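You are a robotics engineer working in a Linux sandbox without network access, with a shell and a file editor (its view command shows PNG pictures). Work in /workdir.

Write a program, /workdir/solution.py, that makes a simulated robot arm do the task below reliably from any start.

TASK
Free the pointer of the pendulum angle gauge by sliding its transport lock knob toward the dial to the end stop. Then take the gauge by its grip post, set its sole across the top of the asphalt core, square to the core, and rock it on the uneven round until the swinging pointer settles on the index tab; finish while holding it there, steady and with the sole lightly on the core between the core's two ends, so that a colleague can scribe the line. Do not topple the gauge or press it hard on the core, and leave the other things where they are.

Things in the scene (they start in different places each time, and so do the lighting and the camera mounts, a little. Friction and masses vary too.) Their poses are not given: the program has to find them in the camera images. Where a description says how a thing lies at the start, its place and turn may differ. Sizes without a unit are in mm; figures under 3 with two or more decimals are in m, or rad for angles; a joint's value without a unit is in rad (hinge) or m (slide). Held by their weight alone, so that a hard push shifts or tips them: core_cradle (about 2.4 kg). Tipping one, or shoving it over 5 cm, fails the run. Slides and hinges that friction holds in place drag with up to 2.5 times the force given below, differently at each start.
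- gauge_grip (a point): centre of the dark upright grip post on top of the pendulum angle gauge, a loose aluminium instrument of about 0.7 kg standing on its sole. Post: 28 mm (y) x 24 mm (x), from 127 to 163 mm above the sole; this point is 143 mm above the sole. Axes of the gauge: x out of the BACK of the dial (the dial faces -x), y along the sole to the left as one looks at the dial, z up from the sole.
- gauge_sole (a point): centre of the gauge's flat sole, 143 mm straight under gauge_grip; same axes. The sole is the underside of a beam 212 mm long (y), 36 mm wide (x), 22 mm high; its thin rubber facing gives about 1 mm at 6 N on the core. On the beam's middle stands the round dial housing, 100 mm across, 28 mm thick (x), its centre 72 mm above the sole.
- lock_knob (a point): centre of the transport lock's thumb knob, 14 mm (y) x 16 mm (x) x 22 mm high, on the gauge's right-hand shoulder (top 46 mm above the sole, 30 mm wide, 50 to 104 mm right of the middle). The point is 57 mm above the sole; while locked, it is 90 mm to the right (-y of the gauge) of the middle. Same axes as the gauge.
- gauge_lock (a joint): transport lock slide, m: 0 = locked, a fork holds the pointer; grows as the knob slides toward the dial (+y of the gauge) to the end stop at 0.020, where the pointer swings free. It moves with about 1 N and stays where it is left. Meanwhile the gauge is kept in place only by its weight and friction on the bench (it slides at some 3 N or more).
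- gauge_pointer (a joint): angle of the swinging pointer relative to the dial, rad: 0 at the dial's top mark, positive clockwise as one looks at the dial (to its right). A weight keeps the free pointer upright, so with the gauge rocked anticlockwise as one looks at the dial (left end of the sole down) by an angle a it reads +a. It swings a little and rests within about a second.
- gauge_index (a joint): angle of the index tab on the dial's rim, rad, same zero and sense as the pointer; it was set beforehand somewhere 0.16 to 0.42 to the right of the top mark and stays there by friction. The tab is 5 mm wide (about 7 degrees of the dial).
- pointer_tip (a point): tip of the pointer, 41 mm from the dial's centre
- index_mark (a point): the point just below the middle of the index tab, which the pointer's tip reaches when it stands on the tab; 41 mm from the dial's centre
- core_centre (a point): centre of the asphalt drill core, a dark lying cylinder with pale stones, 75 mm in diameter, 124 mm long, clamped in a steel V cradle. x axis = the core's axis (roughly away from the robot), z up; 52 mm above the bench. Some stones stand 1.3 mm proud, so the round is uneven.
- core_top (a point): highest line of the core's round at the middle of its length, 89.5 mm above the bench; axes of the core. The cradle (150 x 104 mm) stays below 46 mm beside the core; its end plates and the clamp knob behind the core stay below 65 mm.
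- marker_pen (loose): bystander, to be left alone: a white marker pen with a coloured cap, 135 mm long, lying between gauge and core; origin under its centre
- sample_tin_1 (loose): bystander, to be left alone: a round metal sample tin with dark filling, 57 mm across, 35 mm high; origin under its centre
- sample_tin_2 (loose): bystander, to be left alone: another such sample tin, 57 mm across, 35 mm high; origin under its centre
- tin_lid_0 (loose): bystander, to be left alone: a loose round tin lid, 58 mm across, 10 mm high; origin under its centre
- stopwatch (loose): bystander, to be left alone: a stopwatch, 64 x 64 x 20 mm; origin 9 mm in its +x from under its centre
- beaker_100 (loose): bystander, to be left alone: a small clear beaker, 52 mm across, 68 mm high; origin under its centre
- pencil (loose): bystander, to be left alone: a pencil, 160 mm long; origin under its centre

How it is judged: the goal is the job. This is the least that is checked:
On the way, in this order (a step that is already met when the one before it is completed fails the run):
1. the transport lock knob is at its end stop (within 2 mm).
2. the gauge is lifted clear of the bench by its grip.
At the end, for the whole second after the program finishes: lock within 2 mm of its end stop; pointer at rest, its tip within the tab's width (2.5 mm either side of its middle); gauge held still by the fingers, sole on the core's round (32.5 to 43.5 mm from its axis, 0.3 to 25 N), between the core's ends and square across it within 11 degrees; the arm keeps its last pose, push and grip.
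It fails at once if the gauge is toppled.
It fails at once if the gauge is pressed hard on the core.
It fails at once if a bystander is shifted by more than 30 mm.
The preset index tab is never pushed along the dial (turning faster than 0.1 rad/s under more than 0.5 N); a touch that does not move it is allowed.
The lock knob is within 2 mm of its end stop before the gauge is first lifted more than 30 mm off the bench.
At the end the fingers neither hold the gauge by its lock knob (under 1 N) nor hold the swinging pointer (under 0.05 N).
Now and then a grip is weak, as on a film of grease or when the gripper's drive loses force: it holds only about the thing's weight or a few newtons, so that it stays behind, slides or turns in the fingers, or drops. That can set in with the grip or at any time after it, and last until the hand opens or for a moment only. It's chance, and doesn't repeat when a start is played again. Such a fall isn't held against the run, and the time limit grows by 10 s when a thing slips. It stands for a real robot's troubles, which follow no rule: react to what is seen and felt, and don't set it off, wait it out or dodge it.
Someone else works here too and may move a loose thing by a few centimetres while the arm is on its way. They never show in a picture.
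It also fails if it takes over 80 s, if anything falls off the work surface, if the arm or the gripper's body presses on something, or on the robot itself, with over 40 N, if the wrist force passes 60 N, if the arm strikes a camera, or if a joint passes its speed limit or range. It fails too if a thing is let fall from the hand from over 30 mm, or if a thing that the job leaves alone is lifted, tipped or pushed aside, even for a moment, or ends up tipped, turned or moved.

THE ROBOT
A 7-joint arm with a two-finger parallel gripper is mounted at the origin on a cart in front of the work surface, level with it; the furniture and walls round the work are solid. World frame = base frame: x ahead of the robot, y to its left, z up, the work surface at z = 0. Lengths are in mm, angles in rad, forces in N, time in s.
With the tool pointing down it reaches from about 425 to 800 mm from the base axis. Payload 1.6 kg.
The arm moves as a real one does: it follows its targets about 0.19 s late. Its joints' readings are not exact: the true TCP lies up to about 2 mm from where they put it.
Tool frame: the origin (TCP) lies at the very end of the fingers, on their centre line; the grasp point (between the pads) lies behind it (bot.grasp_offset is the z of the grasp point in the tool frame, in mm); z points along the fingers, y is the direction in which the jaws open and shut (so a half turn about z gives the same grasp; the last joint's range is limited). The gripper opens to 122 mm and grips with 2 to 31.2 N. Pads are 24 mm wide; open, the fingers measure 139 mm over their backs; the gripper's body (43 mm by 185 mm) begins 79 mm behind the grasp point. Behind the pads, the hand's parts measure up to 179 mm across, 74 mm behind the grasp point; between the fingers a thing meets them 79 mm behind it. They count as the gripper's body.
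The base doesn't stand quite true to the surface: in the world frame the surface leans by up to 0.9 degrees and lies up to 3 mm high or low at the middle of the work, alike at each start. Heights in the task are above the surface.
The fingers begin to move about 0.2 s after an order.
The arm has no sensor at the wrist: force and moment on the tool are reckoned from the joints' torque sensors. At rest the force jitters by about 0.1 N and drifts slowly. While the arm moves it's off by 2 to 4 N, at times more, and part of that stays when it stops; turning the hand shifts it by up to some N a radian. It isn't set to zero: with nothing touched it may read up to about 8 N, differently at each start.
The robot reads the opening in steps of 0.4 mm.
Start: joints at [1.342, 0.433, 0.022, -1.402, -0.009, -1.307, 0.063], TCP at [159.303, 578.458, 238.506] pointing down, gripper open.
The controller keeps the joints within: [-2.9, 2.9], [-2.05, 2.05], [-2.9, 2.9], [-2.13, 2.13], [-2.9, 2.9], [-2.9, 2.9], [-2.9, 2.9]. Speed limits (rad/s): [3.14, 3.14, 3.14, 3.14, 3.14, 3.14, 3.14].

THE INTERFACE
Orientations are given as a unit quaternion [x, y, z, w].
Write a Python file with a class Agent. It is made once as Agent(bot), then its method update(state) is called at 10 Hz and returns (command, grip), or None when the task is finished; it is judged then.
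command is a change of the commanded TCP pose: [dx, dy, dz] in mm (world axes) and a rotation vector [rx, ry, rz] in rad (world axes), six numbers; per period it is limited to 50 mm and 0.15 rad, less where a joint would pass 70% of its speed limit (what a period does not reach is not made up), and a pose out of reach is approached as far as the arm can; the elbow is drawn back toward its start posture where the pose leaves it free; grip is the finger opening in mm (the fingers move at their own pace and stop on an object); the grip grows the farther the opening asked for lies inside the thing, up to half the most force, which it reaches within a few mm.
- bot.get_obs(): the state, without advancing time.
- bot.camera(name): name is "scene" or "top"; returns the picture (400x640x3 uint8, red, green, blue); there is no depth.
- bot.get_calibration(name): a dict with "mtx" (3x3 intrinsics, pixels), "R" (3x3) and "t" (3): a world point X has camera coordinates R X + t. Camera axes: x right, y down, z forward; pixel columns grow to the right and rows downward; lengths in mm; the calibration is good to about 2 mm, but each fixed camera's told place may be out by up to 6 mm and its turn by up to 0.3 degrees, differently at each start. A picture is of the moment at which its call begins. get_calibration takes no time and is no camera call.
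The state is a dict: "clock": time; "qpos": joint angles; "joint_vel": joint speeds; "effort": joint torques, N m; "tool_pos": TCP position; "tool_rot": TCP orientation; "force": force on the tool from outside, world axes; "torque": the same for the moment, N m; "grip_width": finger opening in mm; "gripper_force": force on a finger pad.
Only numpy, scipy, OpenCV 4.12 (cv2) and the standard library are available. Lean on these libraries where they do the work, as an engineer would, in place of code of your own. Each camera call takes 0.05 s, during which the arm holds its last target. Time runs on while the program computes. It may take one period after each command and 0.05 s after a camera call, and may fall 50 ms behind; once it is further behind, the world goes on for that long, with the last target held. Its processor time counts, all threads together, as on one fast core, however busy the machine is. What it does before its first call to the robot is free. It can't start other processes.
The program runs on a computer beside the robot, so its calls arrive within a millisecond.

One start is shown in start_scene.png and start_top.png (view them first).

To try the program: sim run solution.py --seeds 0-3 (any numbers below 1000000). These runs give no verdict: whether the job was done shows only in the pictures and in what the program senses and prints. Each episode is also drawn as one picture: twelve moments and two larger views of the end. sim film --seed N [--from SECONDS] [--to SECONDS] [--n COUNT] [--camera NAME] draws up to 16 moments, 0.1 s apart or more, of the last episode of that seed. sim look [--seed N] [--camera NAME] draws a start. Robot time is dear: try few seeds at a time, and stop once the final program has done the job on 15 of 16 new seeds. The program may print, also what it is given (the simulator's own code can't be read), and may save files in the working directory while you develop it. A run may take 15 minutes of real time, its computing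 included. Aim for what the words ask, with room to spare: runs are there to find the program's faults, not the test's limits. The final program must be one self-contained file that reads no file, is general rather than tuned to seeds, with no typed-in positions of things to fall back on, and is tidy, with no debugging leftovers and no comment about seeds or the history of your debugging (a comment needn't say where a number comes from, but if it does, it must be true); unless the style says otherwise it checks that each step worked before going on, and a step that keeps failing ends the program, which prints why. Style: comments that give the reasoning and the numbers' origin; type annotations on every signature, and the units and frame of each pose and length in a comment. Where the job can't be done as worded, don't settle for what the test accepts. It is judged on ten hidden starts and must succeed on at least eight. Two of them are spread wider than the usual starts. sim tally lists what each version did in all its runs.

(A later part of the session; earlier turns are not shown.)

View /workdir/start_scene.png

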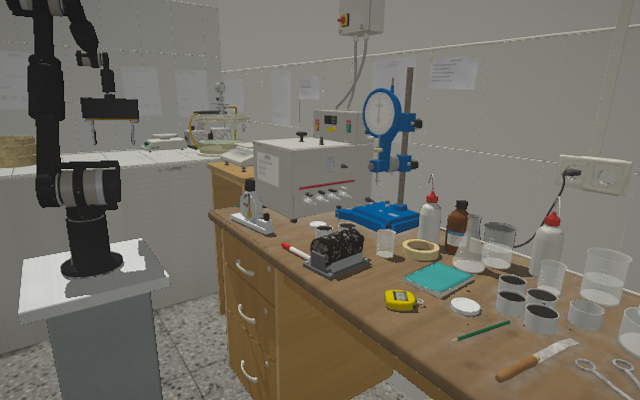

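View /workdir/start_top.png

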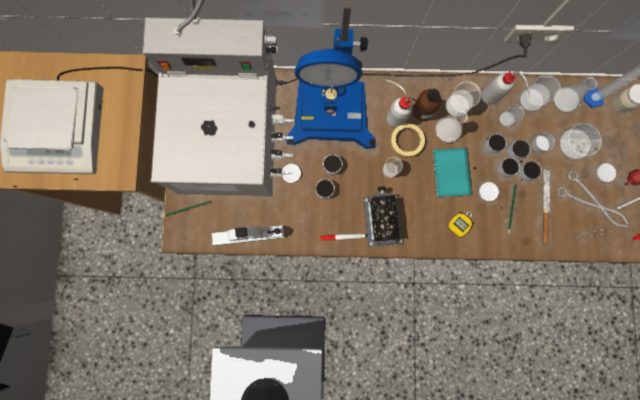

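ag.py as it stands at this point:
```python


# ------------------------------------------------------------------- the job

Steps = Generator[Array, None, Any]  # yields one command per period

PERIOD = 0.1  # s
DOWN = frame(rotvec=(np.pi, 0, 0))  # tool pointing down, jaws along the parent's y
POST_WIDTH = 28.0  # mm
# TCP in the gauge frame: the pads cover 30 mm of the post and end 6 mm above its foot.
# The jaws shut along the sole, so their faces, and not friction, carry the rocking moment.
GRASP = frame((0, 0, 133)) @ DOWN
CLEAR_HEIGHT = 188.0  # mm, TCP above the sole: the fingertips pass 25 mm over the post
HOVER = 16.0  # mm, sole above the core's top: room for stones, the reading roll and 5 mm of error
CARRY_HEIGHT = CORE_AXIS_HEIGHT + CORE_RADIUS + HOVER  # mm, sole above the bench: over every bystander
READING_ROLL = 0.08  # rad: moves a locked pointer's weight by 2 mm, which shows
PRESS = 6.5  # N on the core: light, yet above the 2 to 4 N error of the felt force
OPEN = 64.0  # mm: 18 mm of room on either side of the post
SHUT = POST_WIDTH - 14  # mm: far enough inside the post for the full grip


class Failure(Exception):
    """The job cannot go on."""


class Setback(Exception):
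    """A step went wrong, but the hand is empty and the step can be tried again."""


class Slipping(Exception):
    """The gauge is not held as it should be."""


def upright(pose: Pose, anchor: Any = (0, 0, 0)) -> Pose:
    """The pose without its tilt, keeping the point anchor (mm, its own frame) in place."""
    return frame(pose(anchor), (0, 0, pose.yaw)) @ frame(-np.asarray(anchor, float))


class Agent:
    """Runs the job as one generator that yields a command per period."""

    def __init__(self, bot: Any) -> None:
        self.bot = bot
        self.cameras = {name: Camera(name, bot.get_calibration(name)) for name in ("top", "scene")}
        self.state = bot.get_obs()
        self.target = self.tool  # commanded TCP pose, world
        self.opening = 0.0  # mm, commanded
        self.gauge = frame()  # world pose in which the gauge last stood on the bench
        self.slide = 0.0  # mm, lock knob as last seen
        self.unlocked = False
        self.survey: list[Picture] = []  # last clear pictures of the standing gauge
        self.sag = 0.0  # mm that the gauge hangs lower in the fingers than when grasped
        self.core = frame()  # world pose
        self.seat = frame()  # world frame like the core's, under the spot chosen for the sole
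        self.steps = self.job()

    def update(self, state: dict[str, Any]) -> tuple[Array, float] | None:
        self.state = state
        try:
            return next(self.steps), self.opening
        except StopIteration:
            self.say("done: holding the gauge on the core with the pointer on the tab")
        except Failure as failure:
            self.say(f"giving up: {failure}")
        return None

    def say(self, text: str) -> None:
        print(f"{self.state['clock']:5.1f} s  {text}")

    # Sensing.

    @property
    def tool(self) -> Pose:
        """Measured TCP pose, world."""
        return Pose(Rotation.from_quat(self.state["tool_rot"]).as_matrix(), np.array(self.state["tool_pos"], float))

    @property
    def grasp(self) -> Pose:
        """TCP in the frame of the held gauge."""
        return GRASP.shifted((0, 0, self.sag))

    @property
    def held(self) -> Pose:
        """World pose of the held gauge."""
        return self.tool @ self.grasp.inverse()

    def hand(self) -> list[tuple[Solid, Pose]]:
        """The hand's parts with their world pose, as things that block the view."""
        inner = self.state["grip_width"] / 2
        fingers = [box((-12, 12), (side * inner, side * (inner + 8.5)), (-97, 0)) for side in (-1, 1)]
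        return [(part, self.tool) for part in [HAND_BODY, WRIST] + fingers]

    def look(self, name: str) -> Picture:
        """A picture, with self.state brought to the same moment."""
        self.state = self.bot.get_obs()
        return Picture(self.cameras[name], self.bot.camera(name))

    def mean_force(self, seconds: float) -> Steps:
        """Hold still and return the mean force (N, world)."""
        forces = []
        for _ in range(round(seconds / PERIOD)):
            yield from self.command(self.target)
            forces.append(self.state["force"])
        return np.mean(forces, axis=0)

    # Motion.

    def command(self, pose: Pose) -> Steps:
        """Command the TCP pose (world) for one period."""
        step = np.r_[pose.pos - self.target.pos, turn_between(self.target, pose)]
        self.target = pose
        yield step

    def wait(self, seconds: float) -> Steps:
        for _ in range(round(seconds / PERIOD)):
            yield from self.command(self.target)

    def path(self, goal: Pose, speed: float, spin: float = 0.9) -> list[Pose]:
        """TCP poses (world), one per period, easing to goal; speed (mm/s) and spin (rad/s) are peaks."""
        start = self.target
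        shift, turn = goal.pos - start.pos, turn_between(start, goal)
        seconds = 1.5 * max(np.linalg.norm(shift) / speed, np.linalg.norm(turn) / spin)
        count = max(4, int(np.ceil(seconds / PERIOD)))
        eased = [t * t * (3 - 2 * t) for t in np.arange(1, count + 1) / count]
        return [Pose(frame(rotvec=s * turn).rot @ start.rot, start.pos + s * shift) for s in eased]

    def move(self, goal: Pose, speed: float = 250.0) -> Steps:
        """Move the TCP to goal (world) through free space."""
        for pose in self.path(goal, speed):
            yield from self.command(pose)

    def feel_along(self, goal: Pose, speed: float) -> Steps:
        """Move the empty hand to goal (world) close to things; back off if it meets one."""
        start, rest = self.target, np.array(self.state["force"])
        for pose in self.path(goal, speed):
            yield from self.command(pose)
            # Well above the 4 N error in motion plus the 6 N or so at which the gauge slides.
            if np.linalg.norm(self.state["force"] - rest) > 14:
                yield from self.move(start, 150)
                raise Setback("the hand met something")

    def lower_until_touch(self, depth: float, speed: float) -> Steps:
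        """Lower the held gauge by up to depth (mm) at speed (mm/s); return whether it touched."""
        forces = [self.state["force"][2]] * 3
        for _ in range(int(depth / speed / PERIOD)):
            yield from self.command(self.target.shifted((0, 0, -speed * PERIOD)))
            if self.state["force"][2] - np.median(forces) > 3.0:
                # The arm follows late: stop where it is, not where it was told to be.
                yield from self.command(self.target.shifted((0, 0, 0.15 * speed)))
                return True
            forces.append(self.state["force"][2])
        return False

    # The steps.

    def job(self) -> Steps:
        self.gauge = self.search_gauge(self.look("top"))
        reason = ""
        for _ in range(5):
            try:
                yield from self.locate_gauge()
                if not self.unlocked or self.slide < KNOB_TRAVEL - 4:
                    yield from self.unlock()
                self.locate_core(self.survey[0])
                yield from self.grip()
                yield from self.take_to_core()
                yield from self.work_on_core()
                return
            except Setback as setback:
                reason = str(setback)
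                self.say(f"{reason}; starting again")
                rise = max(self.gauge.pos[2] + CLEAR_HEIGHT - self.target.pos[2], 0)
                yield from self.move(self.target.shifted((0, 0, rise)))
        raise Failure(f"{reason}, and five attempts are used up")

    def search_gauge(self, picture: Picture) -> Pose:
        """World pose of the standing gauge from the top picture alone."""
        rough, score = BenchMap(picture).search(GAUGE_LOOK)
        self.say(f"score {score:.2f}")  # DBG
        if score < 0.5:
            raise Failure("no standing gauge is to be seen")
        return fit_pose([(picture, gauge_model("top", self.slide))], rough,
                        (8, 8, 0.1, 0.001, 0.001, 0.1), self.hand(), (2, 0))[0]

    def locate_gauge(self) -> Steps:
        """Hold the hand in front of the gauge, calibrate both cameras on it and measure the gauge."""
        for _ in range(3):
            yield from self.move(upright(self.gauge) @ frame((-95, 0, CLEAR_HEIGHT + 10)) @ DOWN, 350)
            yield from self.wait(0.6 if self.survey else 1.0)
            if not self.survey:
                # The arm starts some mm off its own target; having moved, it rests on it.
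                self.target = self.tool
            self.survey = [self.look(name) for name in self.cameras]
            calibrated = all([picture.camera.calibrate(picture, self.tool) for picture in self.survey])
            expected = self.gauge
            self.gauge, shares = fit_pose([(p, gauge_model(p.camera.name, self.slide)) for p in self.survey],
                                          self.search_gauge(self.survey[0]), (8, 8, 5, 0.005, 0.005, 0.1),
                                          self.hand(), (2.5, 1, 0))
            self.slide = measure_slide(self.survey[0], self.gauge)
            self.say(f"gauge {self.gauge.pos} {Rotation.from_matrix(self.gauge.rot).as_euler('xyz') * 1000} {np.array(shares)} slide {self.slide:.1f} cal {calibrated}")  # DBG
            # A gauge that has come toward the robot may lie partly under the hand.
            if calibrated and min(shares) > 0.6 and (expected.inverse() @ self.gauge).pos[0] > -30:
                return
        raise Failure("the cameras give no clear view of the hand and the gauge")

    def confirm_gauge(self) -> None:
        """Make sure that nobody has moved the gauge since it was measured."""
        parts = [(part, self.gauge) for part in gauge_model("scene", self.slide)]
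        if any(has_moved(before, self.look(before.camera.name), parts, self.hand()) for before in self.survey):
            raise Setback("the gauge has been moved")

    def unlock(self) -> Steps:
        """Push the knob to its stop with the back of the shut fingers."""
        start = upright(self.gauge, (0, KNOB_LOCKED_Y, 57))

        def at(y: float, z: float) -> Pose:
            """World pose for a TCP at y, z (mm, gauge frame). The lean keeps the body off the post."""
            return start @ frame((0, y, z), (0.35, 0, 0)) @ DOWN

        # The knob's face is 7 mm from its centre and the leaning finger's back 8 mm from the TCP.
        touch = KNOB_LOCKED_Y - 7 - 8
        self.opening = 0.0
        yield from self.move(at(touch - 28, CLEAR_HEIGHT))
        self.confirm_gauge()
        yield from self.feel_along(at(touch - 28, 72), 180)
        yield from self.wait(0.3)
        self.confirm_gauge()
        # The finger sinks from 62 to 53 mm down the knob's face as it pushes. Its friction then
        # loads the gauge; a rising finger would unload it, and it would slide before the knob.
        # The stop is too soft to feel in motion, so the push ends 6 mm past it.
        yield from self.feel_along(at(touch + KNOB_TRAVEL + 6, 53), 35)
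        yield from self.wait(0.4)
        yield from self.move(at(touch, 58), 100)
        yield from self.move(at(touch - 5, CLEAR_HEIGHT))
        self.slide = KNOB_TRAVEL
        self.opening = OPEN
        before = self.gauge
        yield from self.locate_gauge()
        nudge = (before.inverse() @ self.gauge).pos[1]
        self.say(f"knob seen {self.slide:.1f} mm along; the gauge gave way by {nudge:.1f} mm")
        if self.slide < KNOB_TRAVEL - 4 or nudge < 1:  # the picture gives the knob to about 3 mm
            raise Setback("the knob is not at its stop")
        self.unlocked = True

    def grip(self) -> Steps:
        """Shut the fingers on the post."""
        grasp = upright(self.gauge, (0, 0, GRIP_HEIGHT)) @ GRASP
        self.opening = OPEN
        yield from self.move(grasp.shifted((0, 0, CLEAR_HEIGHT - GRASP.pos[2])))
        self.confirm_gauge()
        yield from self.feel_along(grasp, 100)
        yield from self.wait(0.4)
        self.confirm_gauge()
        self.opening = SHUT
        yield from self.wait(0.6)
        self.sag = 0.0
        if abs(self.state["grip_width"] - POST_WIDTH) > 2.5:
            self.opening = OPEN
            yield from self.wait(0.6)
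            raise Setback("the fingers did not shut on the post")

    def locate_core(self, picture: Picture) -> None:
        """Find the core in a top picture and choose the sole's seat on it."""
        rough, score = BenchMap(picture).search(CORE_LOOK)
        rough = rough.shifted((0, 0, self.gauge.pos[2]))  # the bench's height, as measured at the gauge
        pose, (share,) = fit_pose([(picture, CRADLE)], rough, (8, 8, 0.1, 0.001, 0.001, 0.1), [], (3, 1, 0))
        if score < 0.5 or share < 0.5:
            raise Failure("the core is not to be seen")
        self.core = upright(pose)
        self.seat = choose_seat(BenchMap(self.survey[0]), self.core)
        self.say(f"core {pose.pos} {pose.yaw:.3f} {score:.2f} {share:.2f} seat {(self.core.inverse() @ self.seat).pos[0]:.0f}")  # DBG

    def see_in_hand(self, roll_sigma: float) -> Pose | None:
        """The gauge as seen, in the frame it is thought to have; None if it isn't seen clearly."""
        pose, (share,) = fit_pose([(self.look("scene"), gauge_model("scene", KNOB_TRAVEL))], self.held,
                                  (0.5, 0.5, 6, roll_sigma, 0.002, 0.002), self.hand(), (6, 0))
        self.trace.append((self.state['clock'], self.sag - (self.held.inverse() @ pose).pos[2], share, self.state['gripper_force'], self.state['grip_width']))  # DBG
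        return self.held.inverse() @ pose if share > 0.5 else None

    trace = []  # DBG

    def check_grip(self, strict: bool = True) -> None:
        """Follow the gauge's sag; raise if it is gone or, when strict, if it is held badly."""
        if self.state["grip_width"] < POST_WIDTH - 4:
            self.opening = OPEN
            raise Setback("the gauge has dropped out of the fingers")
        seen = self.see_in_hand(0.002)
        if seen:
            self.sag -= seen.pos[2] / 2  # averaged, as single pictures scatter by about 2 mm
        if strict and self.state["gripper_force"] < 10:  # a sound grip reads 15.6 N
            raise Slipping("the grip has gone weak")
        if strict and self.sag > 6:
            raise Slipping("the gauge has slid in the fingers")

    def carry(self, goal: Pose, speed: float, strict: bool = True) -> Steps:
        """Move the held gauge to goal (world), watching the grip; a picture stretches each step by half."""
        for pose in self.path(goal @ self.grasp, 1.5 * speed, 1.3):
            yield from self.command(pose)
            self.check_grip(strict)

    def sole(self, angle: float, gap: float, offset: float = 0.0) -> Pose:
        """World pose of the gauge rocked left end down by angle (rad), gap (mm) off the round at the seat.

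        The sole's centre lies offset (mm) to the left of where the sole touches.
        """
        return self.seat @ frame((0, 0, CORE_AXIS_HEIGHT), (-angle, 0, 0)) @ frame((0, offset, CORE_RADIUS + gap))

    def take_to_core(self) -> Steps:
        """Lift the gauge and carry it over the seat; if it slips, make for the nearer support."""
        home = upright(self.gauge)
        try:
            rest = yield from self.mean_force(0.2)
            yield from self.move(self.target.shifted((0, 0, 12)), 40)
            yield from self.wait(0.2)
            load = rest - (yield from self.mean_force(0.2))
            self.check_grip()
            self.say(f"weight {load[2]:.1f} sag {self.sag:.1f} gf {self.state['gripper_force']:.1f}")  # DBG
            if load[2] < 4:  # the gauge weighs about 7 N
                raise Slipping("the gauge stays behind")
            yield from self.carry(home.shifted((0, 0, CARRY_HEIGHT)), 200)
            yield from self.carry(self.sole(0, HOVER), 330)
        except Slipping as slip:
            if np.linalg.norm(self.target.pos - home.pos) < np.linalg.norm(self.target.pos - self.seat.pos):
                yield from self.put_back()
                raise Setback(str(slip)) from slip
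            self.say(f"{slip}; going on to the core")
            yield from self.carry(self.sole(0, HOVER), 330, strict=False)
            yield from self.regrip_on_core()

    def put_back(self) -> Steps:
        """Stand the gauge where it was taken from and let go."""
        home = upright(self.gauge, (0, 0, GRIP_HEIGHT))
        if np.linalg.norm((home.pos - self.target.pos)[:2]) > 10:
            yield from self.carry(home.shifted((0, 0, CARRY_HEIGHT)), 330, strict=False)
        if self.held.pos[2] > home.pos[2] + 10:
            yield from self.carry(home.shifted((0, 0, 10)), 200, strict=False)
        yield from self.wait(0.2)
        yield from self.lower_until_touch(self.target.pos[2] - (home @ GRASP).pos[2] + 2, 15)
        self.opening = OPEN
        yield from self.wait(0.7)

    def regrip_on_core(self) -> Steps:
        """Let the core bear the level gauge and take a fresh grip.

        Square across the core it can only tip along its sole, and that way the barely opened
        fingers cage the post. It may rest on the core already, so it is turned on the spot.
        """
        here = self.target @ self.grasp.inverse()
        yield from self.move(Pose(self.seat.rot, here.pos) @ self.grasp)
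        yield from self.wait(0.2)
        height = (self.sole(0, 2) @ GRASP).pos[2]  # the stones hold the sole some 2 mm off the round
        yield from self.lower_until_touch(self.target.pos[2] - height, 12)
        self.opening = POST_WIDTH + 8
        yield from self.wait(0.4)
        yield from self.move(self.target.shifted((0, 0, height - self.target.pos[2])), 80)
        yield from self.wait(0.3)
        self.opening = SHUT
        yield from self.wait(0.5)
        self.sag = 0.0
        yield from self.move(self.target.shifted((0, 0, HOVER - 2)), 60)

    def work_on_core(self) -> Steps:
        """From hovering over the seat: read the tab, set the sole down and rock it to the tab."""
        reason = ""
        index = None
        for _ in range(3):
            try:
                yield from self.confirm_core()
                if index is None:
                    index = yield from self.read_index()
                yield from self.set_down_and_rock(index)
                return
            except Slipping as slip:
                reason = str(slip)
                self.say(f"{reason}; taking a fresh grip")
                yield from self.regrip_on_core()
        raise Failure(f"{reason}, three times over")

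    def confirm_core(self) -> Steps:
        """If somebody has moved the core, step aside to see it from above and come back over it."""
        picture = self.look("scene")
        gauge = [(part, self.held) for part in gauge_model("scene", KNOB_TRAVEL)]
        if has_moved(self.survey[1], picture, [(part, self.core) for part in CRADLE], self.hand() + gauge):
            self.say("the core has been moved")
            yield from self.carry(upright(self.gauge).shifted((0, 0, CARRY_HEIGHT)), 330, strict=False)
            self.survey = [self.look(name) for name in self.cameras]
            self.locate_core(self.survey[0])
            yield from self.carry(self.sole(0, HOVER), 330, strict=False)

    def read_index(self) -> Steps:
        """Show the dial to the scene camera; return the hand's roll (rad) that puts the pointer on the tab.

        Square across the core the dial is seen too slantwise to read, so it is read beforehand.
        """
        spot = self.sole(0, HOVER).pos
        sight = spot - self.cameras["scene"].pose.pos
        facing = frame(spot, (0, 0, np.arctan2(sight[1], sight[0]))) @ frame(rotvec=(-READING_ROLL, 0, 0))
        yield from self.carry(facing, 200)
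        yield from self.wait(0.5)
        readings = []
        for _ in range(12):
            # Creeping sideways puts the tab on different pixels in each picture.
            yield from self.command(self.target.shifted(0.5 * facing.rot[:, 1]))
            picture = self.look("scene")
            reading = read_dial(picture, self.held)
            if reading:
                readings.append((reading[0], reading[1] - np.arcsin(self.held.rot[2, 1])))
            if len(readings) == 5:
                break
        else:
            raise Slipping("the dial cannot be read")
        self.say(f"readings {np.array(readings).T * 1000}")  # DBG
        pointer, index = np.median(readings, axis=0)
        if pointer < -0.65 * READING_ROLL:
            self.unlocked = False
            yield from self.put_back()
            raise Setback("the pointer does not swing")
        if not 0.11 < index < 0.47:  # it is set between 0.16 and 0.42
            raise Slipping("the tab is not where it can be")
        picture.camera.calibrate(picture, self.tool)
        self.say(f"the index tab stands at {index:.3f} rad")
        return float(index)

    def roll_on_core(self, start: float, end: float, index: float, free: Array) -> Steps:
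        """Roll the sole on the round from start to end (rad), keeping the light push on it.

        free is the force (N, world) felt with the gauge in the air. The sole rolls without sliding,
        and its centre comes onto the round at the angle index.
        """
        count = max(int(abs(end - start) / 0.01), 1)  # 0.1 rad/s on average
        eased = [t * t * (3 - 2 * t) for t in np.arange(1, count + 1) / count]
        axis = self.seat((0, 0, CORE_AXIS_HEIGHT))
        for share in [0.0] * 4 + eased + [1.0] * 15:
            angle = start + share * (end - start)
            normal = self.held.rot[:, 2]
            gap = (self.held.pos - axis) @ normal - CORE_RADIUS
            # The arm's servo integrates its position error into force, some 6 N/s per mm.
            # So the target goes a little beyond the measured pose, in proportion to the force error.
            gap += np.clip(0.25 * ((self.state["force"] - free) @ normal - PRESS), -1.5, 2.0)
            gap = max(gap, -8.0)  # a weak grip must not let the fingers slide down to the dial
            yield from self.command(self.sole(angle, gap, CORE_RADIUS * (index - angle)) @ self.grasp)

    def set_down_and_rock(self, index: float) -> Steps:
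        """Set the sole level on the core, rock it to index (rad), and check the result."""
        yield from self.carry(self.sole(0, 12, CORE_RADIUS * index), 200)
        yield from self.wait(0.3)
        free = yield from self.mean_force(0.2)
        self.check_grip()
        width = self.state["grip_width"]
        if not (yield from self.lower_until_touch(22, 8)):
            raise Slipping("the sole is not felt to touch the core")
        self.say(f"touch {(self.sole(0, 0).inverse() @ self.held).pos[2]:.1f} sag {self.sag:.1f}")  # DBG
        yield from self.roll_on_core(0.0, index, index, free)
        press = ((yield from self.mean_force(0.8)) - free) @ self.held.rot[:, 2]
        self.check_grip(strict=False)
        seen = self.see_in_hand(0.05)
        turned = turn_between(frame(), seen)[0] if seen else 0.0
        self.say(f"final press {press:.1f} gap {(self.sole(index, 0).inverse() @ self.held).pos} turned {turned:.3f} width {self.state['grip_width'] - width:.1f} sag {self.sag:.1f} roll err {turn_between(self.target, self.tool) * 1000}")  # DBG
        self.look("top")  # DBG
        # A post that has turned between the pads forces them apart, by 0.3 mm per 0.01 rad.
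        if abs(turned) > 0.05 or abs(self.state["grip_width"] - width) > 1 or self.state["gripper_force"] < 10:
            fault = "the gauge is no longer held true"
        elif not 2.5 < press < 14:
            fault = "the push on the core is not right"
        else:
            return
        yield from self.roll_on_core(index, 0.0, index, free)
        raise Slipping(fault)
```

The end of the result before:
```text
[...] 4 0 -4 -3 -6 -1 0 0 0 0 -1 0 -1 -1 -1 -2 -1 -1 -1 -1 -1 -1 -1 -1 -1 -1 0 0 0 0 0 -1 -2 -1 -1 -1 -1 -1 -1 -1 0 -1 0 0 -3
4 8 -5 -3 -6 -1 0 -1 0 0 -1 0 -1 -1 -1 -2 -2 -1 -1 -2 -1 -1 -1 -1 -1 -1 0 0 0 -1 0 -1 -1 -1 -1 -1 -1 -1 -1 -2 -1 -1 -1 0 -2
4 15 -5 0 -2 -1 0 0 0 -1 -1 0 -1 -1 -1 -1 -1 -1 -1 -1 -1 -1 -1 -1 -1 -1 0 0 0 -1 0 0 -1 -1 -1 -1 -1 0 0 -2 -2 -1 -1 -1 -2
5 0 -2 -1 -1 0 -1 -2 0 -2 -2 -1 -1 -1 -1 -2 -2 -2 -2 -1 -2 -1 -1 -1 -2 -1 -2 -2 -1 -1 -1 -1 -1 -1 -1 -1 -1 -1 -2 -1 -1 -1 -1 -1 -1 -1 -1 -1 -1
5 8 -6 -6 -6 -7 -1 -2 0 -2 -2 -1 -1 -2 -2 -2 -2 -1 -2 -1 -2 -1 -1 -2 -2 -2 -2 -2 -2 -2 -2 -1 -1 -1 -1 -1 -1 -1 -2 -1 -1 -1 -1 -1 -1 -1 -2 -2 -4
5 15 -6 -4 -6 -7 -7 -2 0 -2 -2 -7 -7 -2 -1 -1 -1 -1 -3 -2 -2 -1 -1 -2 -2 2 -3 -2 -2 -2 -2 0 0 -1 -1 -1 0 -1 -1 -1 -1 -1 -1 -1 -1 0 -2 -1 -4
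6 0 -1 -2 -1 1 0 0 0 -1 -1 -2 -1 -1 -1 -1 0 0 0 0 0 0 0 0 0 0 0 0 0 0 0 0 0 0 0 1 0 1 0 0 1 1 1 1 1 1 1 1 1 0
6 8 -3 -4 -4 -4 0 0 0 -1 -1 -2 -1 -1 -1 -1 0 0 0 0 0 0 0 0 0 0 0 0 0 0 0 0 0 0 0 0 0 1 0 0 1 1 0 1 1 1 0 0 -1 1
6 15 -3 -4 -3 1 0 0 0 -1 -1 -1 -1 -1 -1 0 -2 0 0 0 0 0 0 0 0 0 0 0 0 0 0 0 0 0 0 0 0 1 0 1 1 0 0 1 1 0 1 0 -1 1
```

```bash
cd /workdir; sed -i 's/            self.sag -= seen.pos\[2\] \/ 2  # averaged, as single pictures scatter by about 2 mm/            self.sag = max(self.sag - seen.pos[2] \/ 2, 0.0)  # averaged: single pictures scatter by 2 mm/' ag.py
cat > weak.py <<'E'

_B2 = Agent
class Agent(_B2):
    """Development only: loosens the grip at chosen moments to exercise the recoveries."""
    def __init__(self, bot):
        self.ev = list(EVENTS); self.weak = None; self.left = 0
        super().__init__(bot)
    def check_grip(self, strict=True):
        if self.weak and self.weak[3]: self.state = dict(self.state, gripper_force=15.6)
        return super().check_grip(strict)
    def look(self, name):
        p = super().look(name)
        if self.weak and self.weak[3]: self.real = self.state['gripper_force']; self.state = dict(self.state, gripper_force=15.6)
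        return p
    def update(self, state):
        r = super().update(state)
        if r is None: return r
        c, op = r
        if self.weak:
            self.left -= 1
            if op > 28 or self.left <= 0: print('   weak ends', round(state['clock'], 1)); self.weak = None
        elif self.ev and op == SHUT:
            h = self.held; t = self.ev[0][0]
            d = np.linalg.norm((h.pos - self.gauge.pos)[:2]); e = np.linalg.norm((h.pos - self.seat.pos)[:2])
            if {'grip': state['gripper_force'] > 10, 'rise': h.pos[2] > 60, 'mid': d > 60 and e < 1.3 * d, 'read': e < 20 and h.yaw > 0.7,
                'rock': e < 30 and h.rot[2, 1] < -0.12}[t]:
                self.weak = self.ev.pop(0); self.left = self.weak[2]; print('   weak starts', self.weak, round(state['clock'], 1))
        if self.weak and self.left % 3 == 0: print('     gf %.1f w %.1f sag %.1f fz %.1f' % (state['gripper_force'], state['grip_width'], self.sag, state['force'][2]))
        return c, (self.weak[1] if self.weak else op)
E
(cat vis.py ag.py log.py; echo "EVENTS=[('grip',27.8,999,True),('read',27.8,999,True),('rock',27.8,999,False)]"; cat weak.py) > devw.py; sim run devw.py --seeds 4 | grep -v "   match top\|score"
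```

```text
seed 4: ran (34.93 s, 1.38 s of it while the program computed)
  peaks (forces smoothed over 0.04 s; joint_speed as a share of its limit): {'wrist_N': 7.89, 'joint_speed': 0.46}
  printed:
      4.0 s  gauge [497.04  14.37  -0.89] [  -1.01    2.52 -189.44] [0.91 0.92] slide -0.2 cal True
       match scene 1232 0.98 0.98
       match scene 1046 0.97 0.97
     12.4 s  gauge [498.55  21.37  -1.58] [  -1.06    2.79 -190.25] [0.9  0.89] slide 19.5 cal True
     12.4 s  knob seen 19.5 mm along; the gauge gave way by 7.2 mm
     12.4 s  core [ 529.47 -363.69   -1.59] -0.303 0.93 1.00 seat 0
       match scene 1227 0.96 0.96
       match scene 1018 0.93 0.93
       weak starts ('grip', 27.8, 999, True) 15.7
         gf 15.5 w 28.2 sag 0.0 fz 0.1
         gf 11.4 w 28.2 sag 0.0 fz 1.4
         gf 10.0 w 28.2 sag 0.0 fz -3.0
         gf 7.2 w 27.8 sag 0.0 fz -8.1
     16.9 s  weight 9.2 sag 0.0 gf 15.6
         gf 7.2 w 27.8 sag 0.0 fz -8.1
         gf 7.2 w 27.8 sag 0.0 fz -8.3
         gf 7.2 w 27.8 sag 0.0 fz -7.6
         gf 7.4 w 27.8 sag 0.0 fz -7.4
         gf 7.4 w 27.8 sag 0.0 fz -7.6
         gf 7.2 w 27.8 sag 0.0 fz -7.6
       match scene 2753 0.95 0.95
         gf 7.2 w 27.8 sag 0.0 fz -7.2
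         gf 7.2 w 27.8 sag 0.0 fz -6.5
         gf 7.2 w 27.8 sag 0.0 fz -7.3
         gf 7.2 w 27.8 sag 0.0 fz -7.4
         gf 7.2 w 27.8 sag 0.0 fz -7.6
         gf 7.2 w 27.8 sag 0.0 fz -6.6
         gf 7.2 w 27.8 sag 0.0 fz -7.0
       dial [1.36 3.98] [  0.04 -26.73] [14.25 42.46] 0.25
       dial [1.28 4.09] [ -0.05 -26.8 ] [14.45 42.51] 0.25
       dial [1.32 4.37] [  0.11 -27.12] [14.61 42.01] 0.25
         gf 7.2 w 27.8 sag 0.0 fz -7.0
       dial [1.33 4.49] [ -0.04 -27.22] [14.26 42.02] 0.25
       dial [1.36 4.31] [ -0.05 -27.07] [14.34 42.11] 0.25
     22.8 s  readings [[ -1.41   1.85  -4.04   1.32   1.95]
     [393.96 400.26 401.42 395.78 397.74]]
     22.8 s  the index tab stands at 0.398 rad
         gf 7.2 w 27.8 sag 0.0 fz -7.3
         gf 7.2 w 27.8 sag 0.0 fz -6.6
         gf 7.2 w 27.8 sag 0.0 fz -6.7
         gf 7.2 w 27.8 sag 0.0 fz -7.9
         gf 7.2 w 27.8 sag 0.0 fz -7.3
         gf 7.2 w 27.8 sag 0.0 fz -7.4
         gf 7.2 w 27.8 sag 0.0 fz -7.0
         gf 7.2 w 27.8 sag 0.0 fz -6.8
         gf 7.2 w 27.8 sag 0.0 fz -6.4
         gf 7.2 w 27.8 sag 0.0 fz -6.5
         gf 7.2 w 27.8 sag 0.0 fz -3.1
     26.8 s  touch 3.6 sag 0.0
         gf 7.2 w 27.8 sag 0.0 fz -2.0
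         gf 7.2 w 27.8 sag 0.0 fz -0.5
         gf 7.2 w 27.8 sag 0.0 fz 0.3
         gf 7.2 w 27.8 sag 0.0 fz 1.0
         gf 7.2 w 27.8 sag 0.0 fz 0.4
         gf 7.2 w 27.8 sag 0.0 fz 2.2
         gf 7.2 w 27.8 sag 0.0 fz 1.6
         gf 7.2 w 27.8 sag 0.0 fz 1.3
         gf 7.2 w 27.8 sag 0.0 fz 1.2
         gf 7.1 w 27.8 sag 0.0 fz -1.1
         gf 7.1 w 27.8 sag 0.0 fz -4.9
         gf 7.1 w 27.8 sag 0.0 fz -4.5
         gf 7.1 w 27.8 sag 0.0 fz -1.8
         gf 7.2 w 27.8 sag 0.0 fz -1.0
         gf 7.7 w 27.8 sag 0.0 fz -0.6
         gf 8.5 w 27.8 sag 0.0 fz -0.1
         gf 9.7 w 28.2 sag 0.0 fz 0.3
         gf 9.8 w 28.2 sag 0.0 fz 0.2
         gf 9.8 w 28.2 sag 0.0 fz 0.1
         gf 10.0 w 28.2 sag 0.0 fz 0.2
         gf 10.0 w 28.2 sag 0.0 fz 0.3
         gf 10.1 w 28.2 sag 0.0 fz 0.3
     33.5 s  final press 8.8 gap [-0.59  0.18  2.76] turned 0.009 width 0.4 sag 0.0 roll err [-0.17  0.59  2.91]
     33.5 s  done: holding the gauge on the core with the pointer on the tab
    saved 7
seed 4 drawn, picture: /workdir/pics/film_17_4.png
1 run
```

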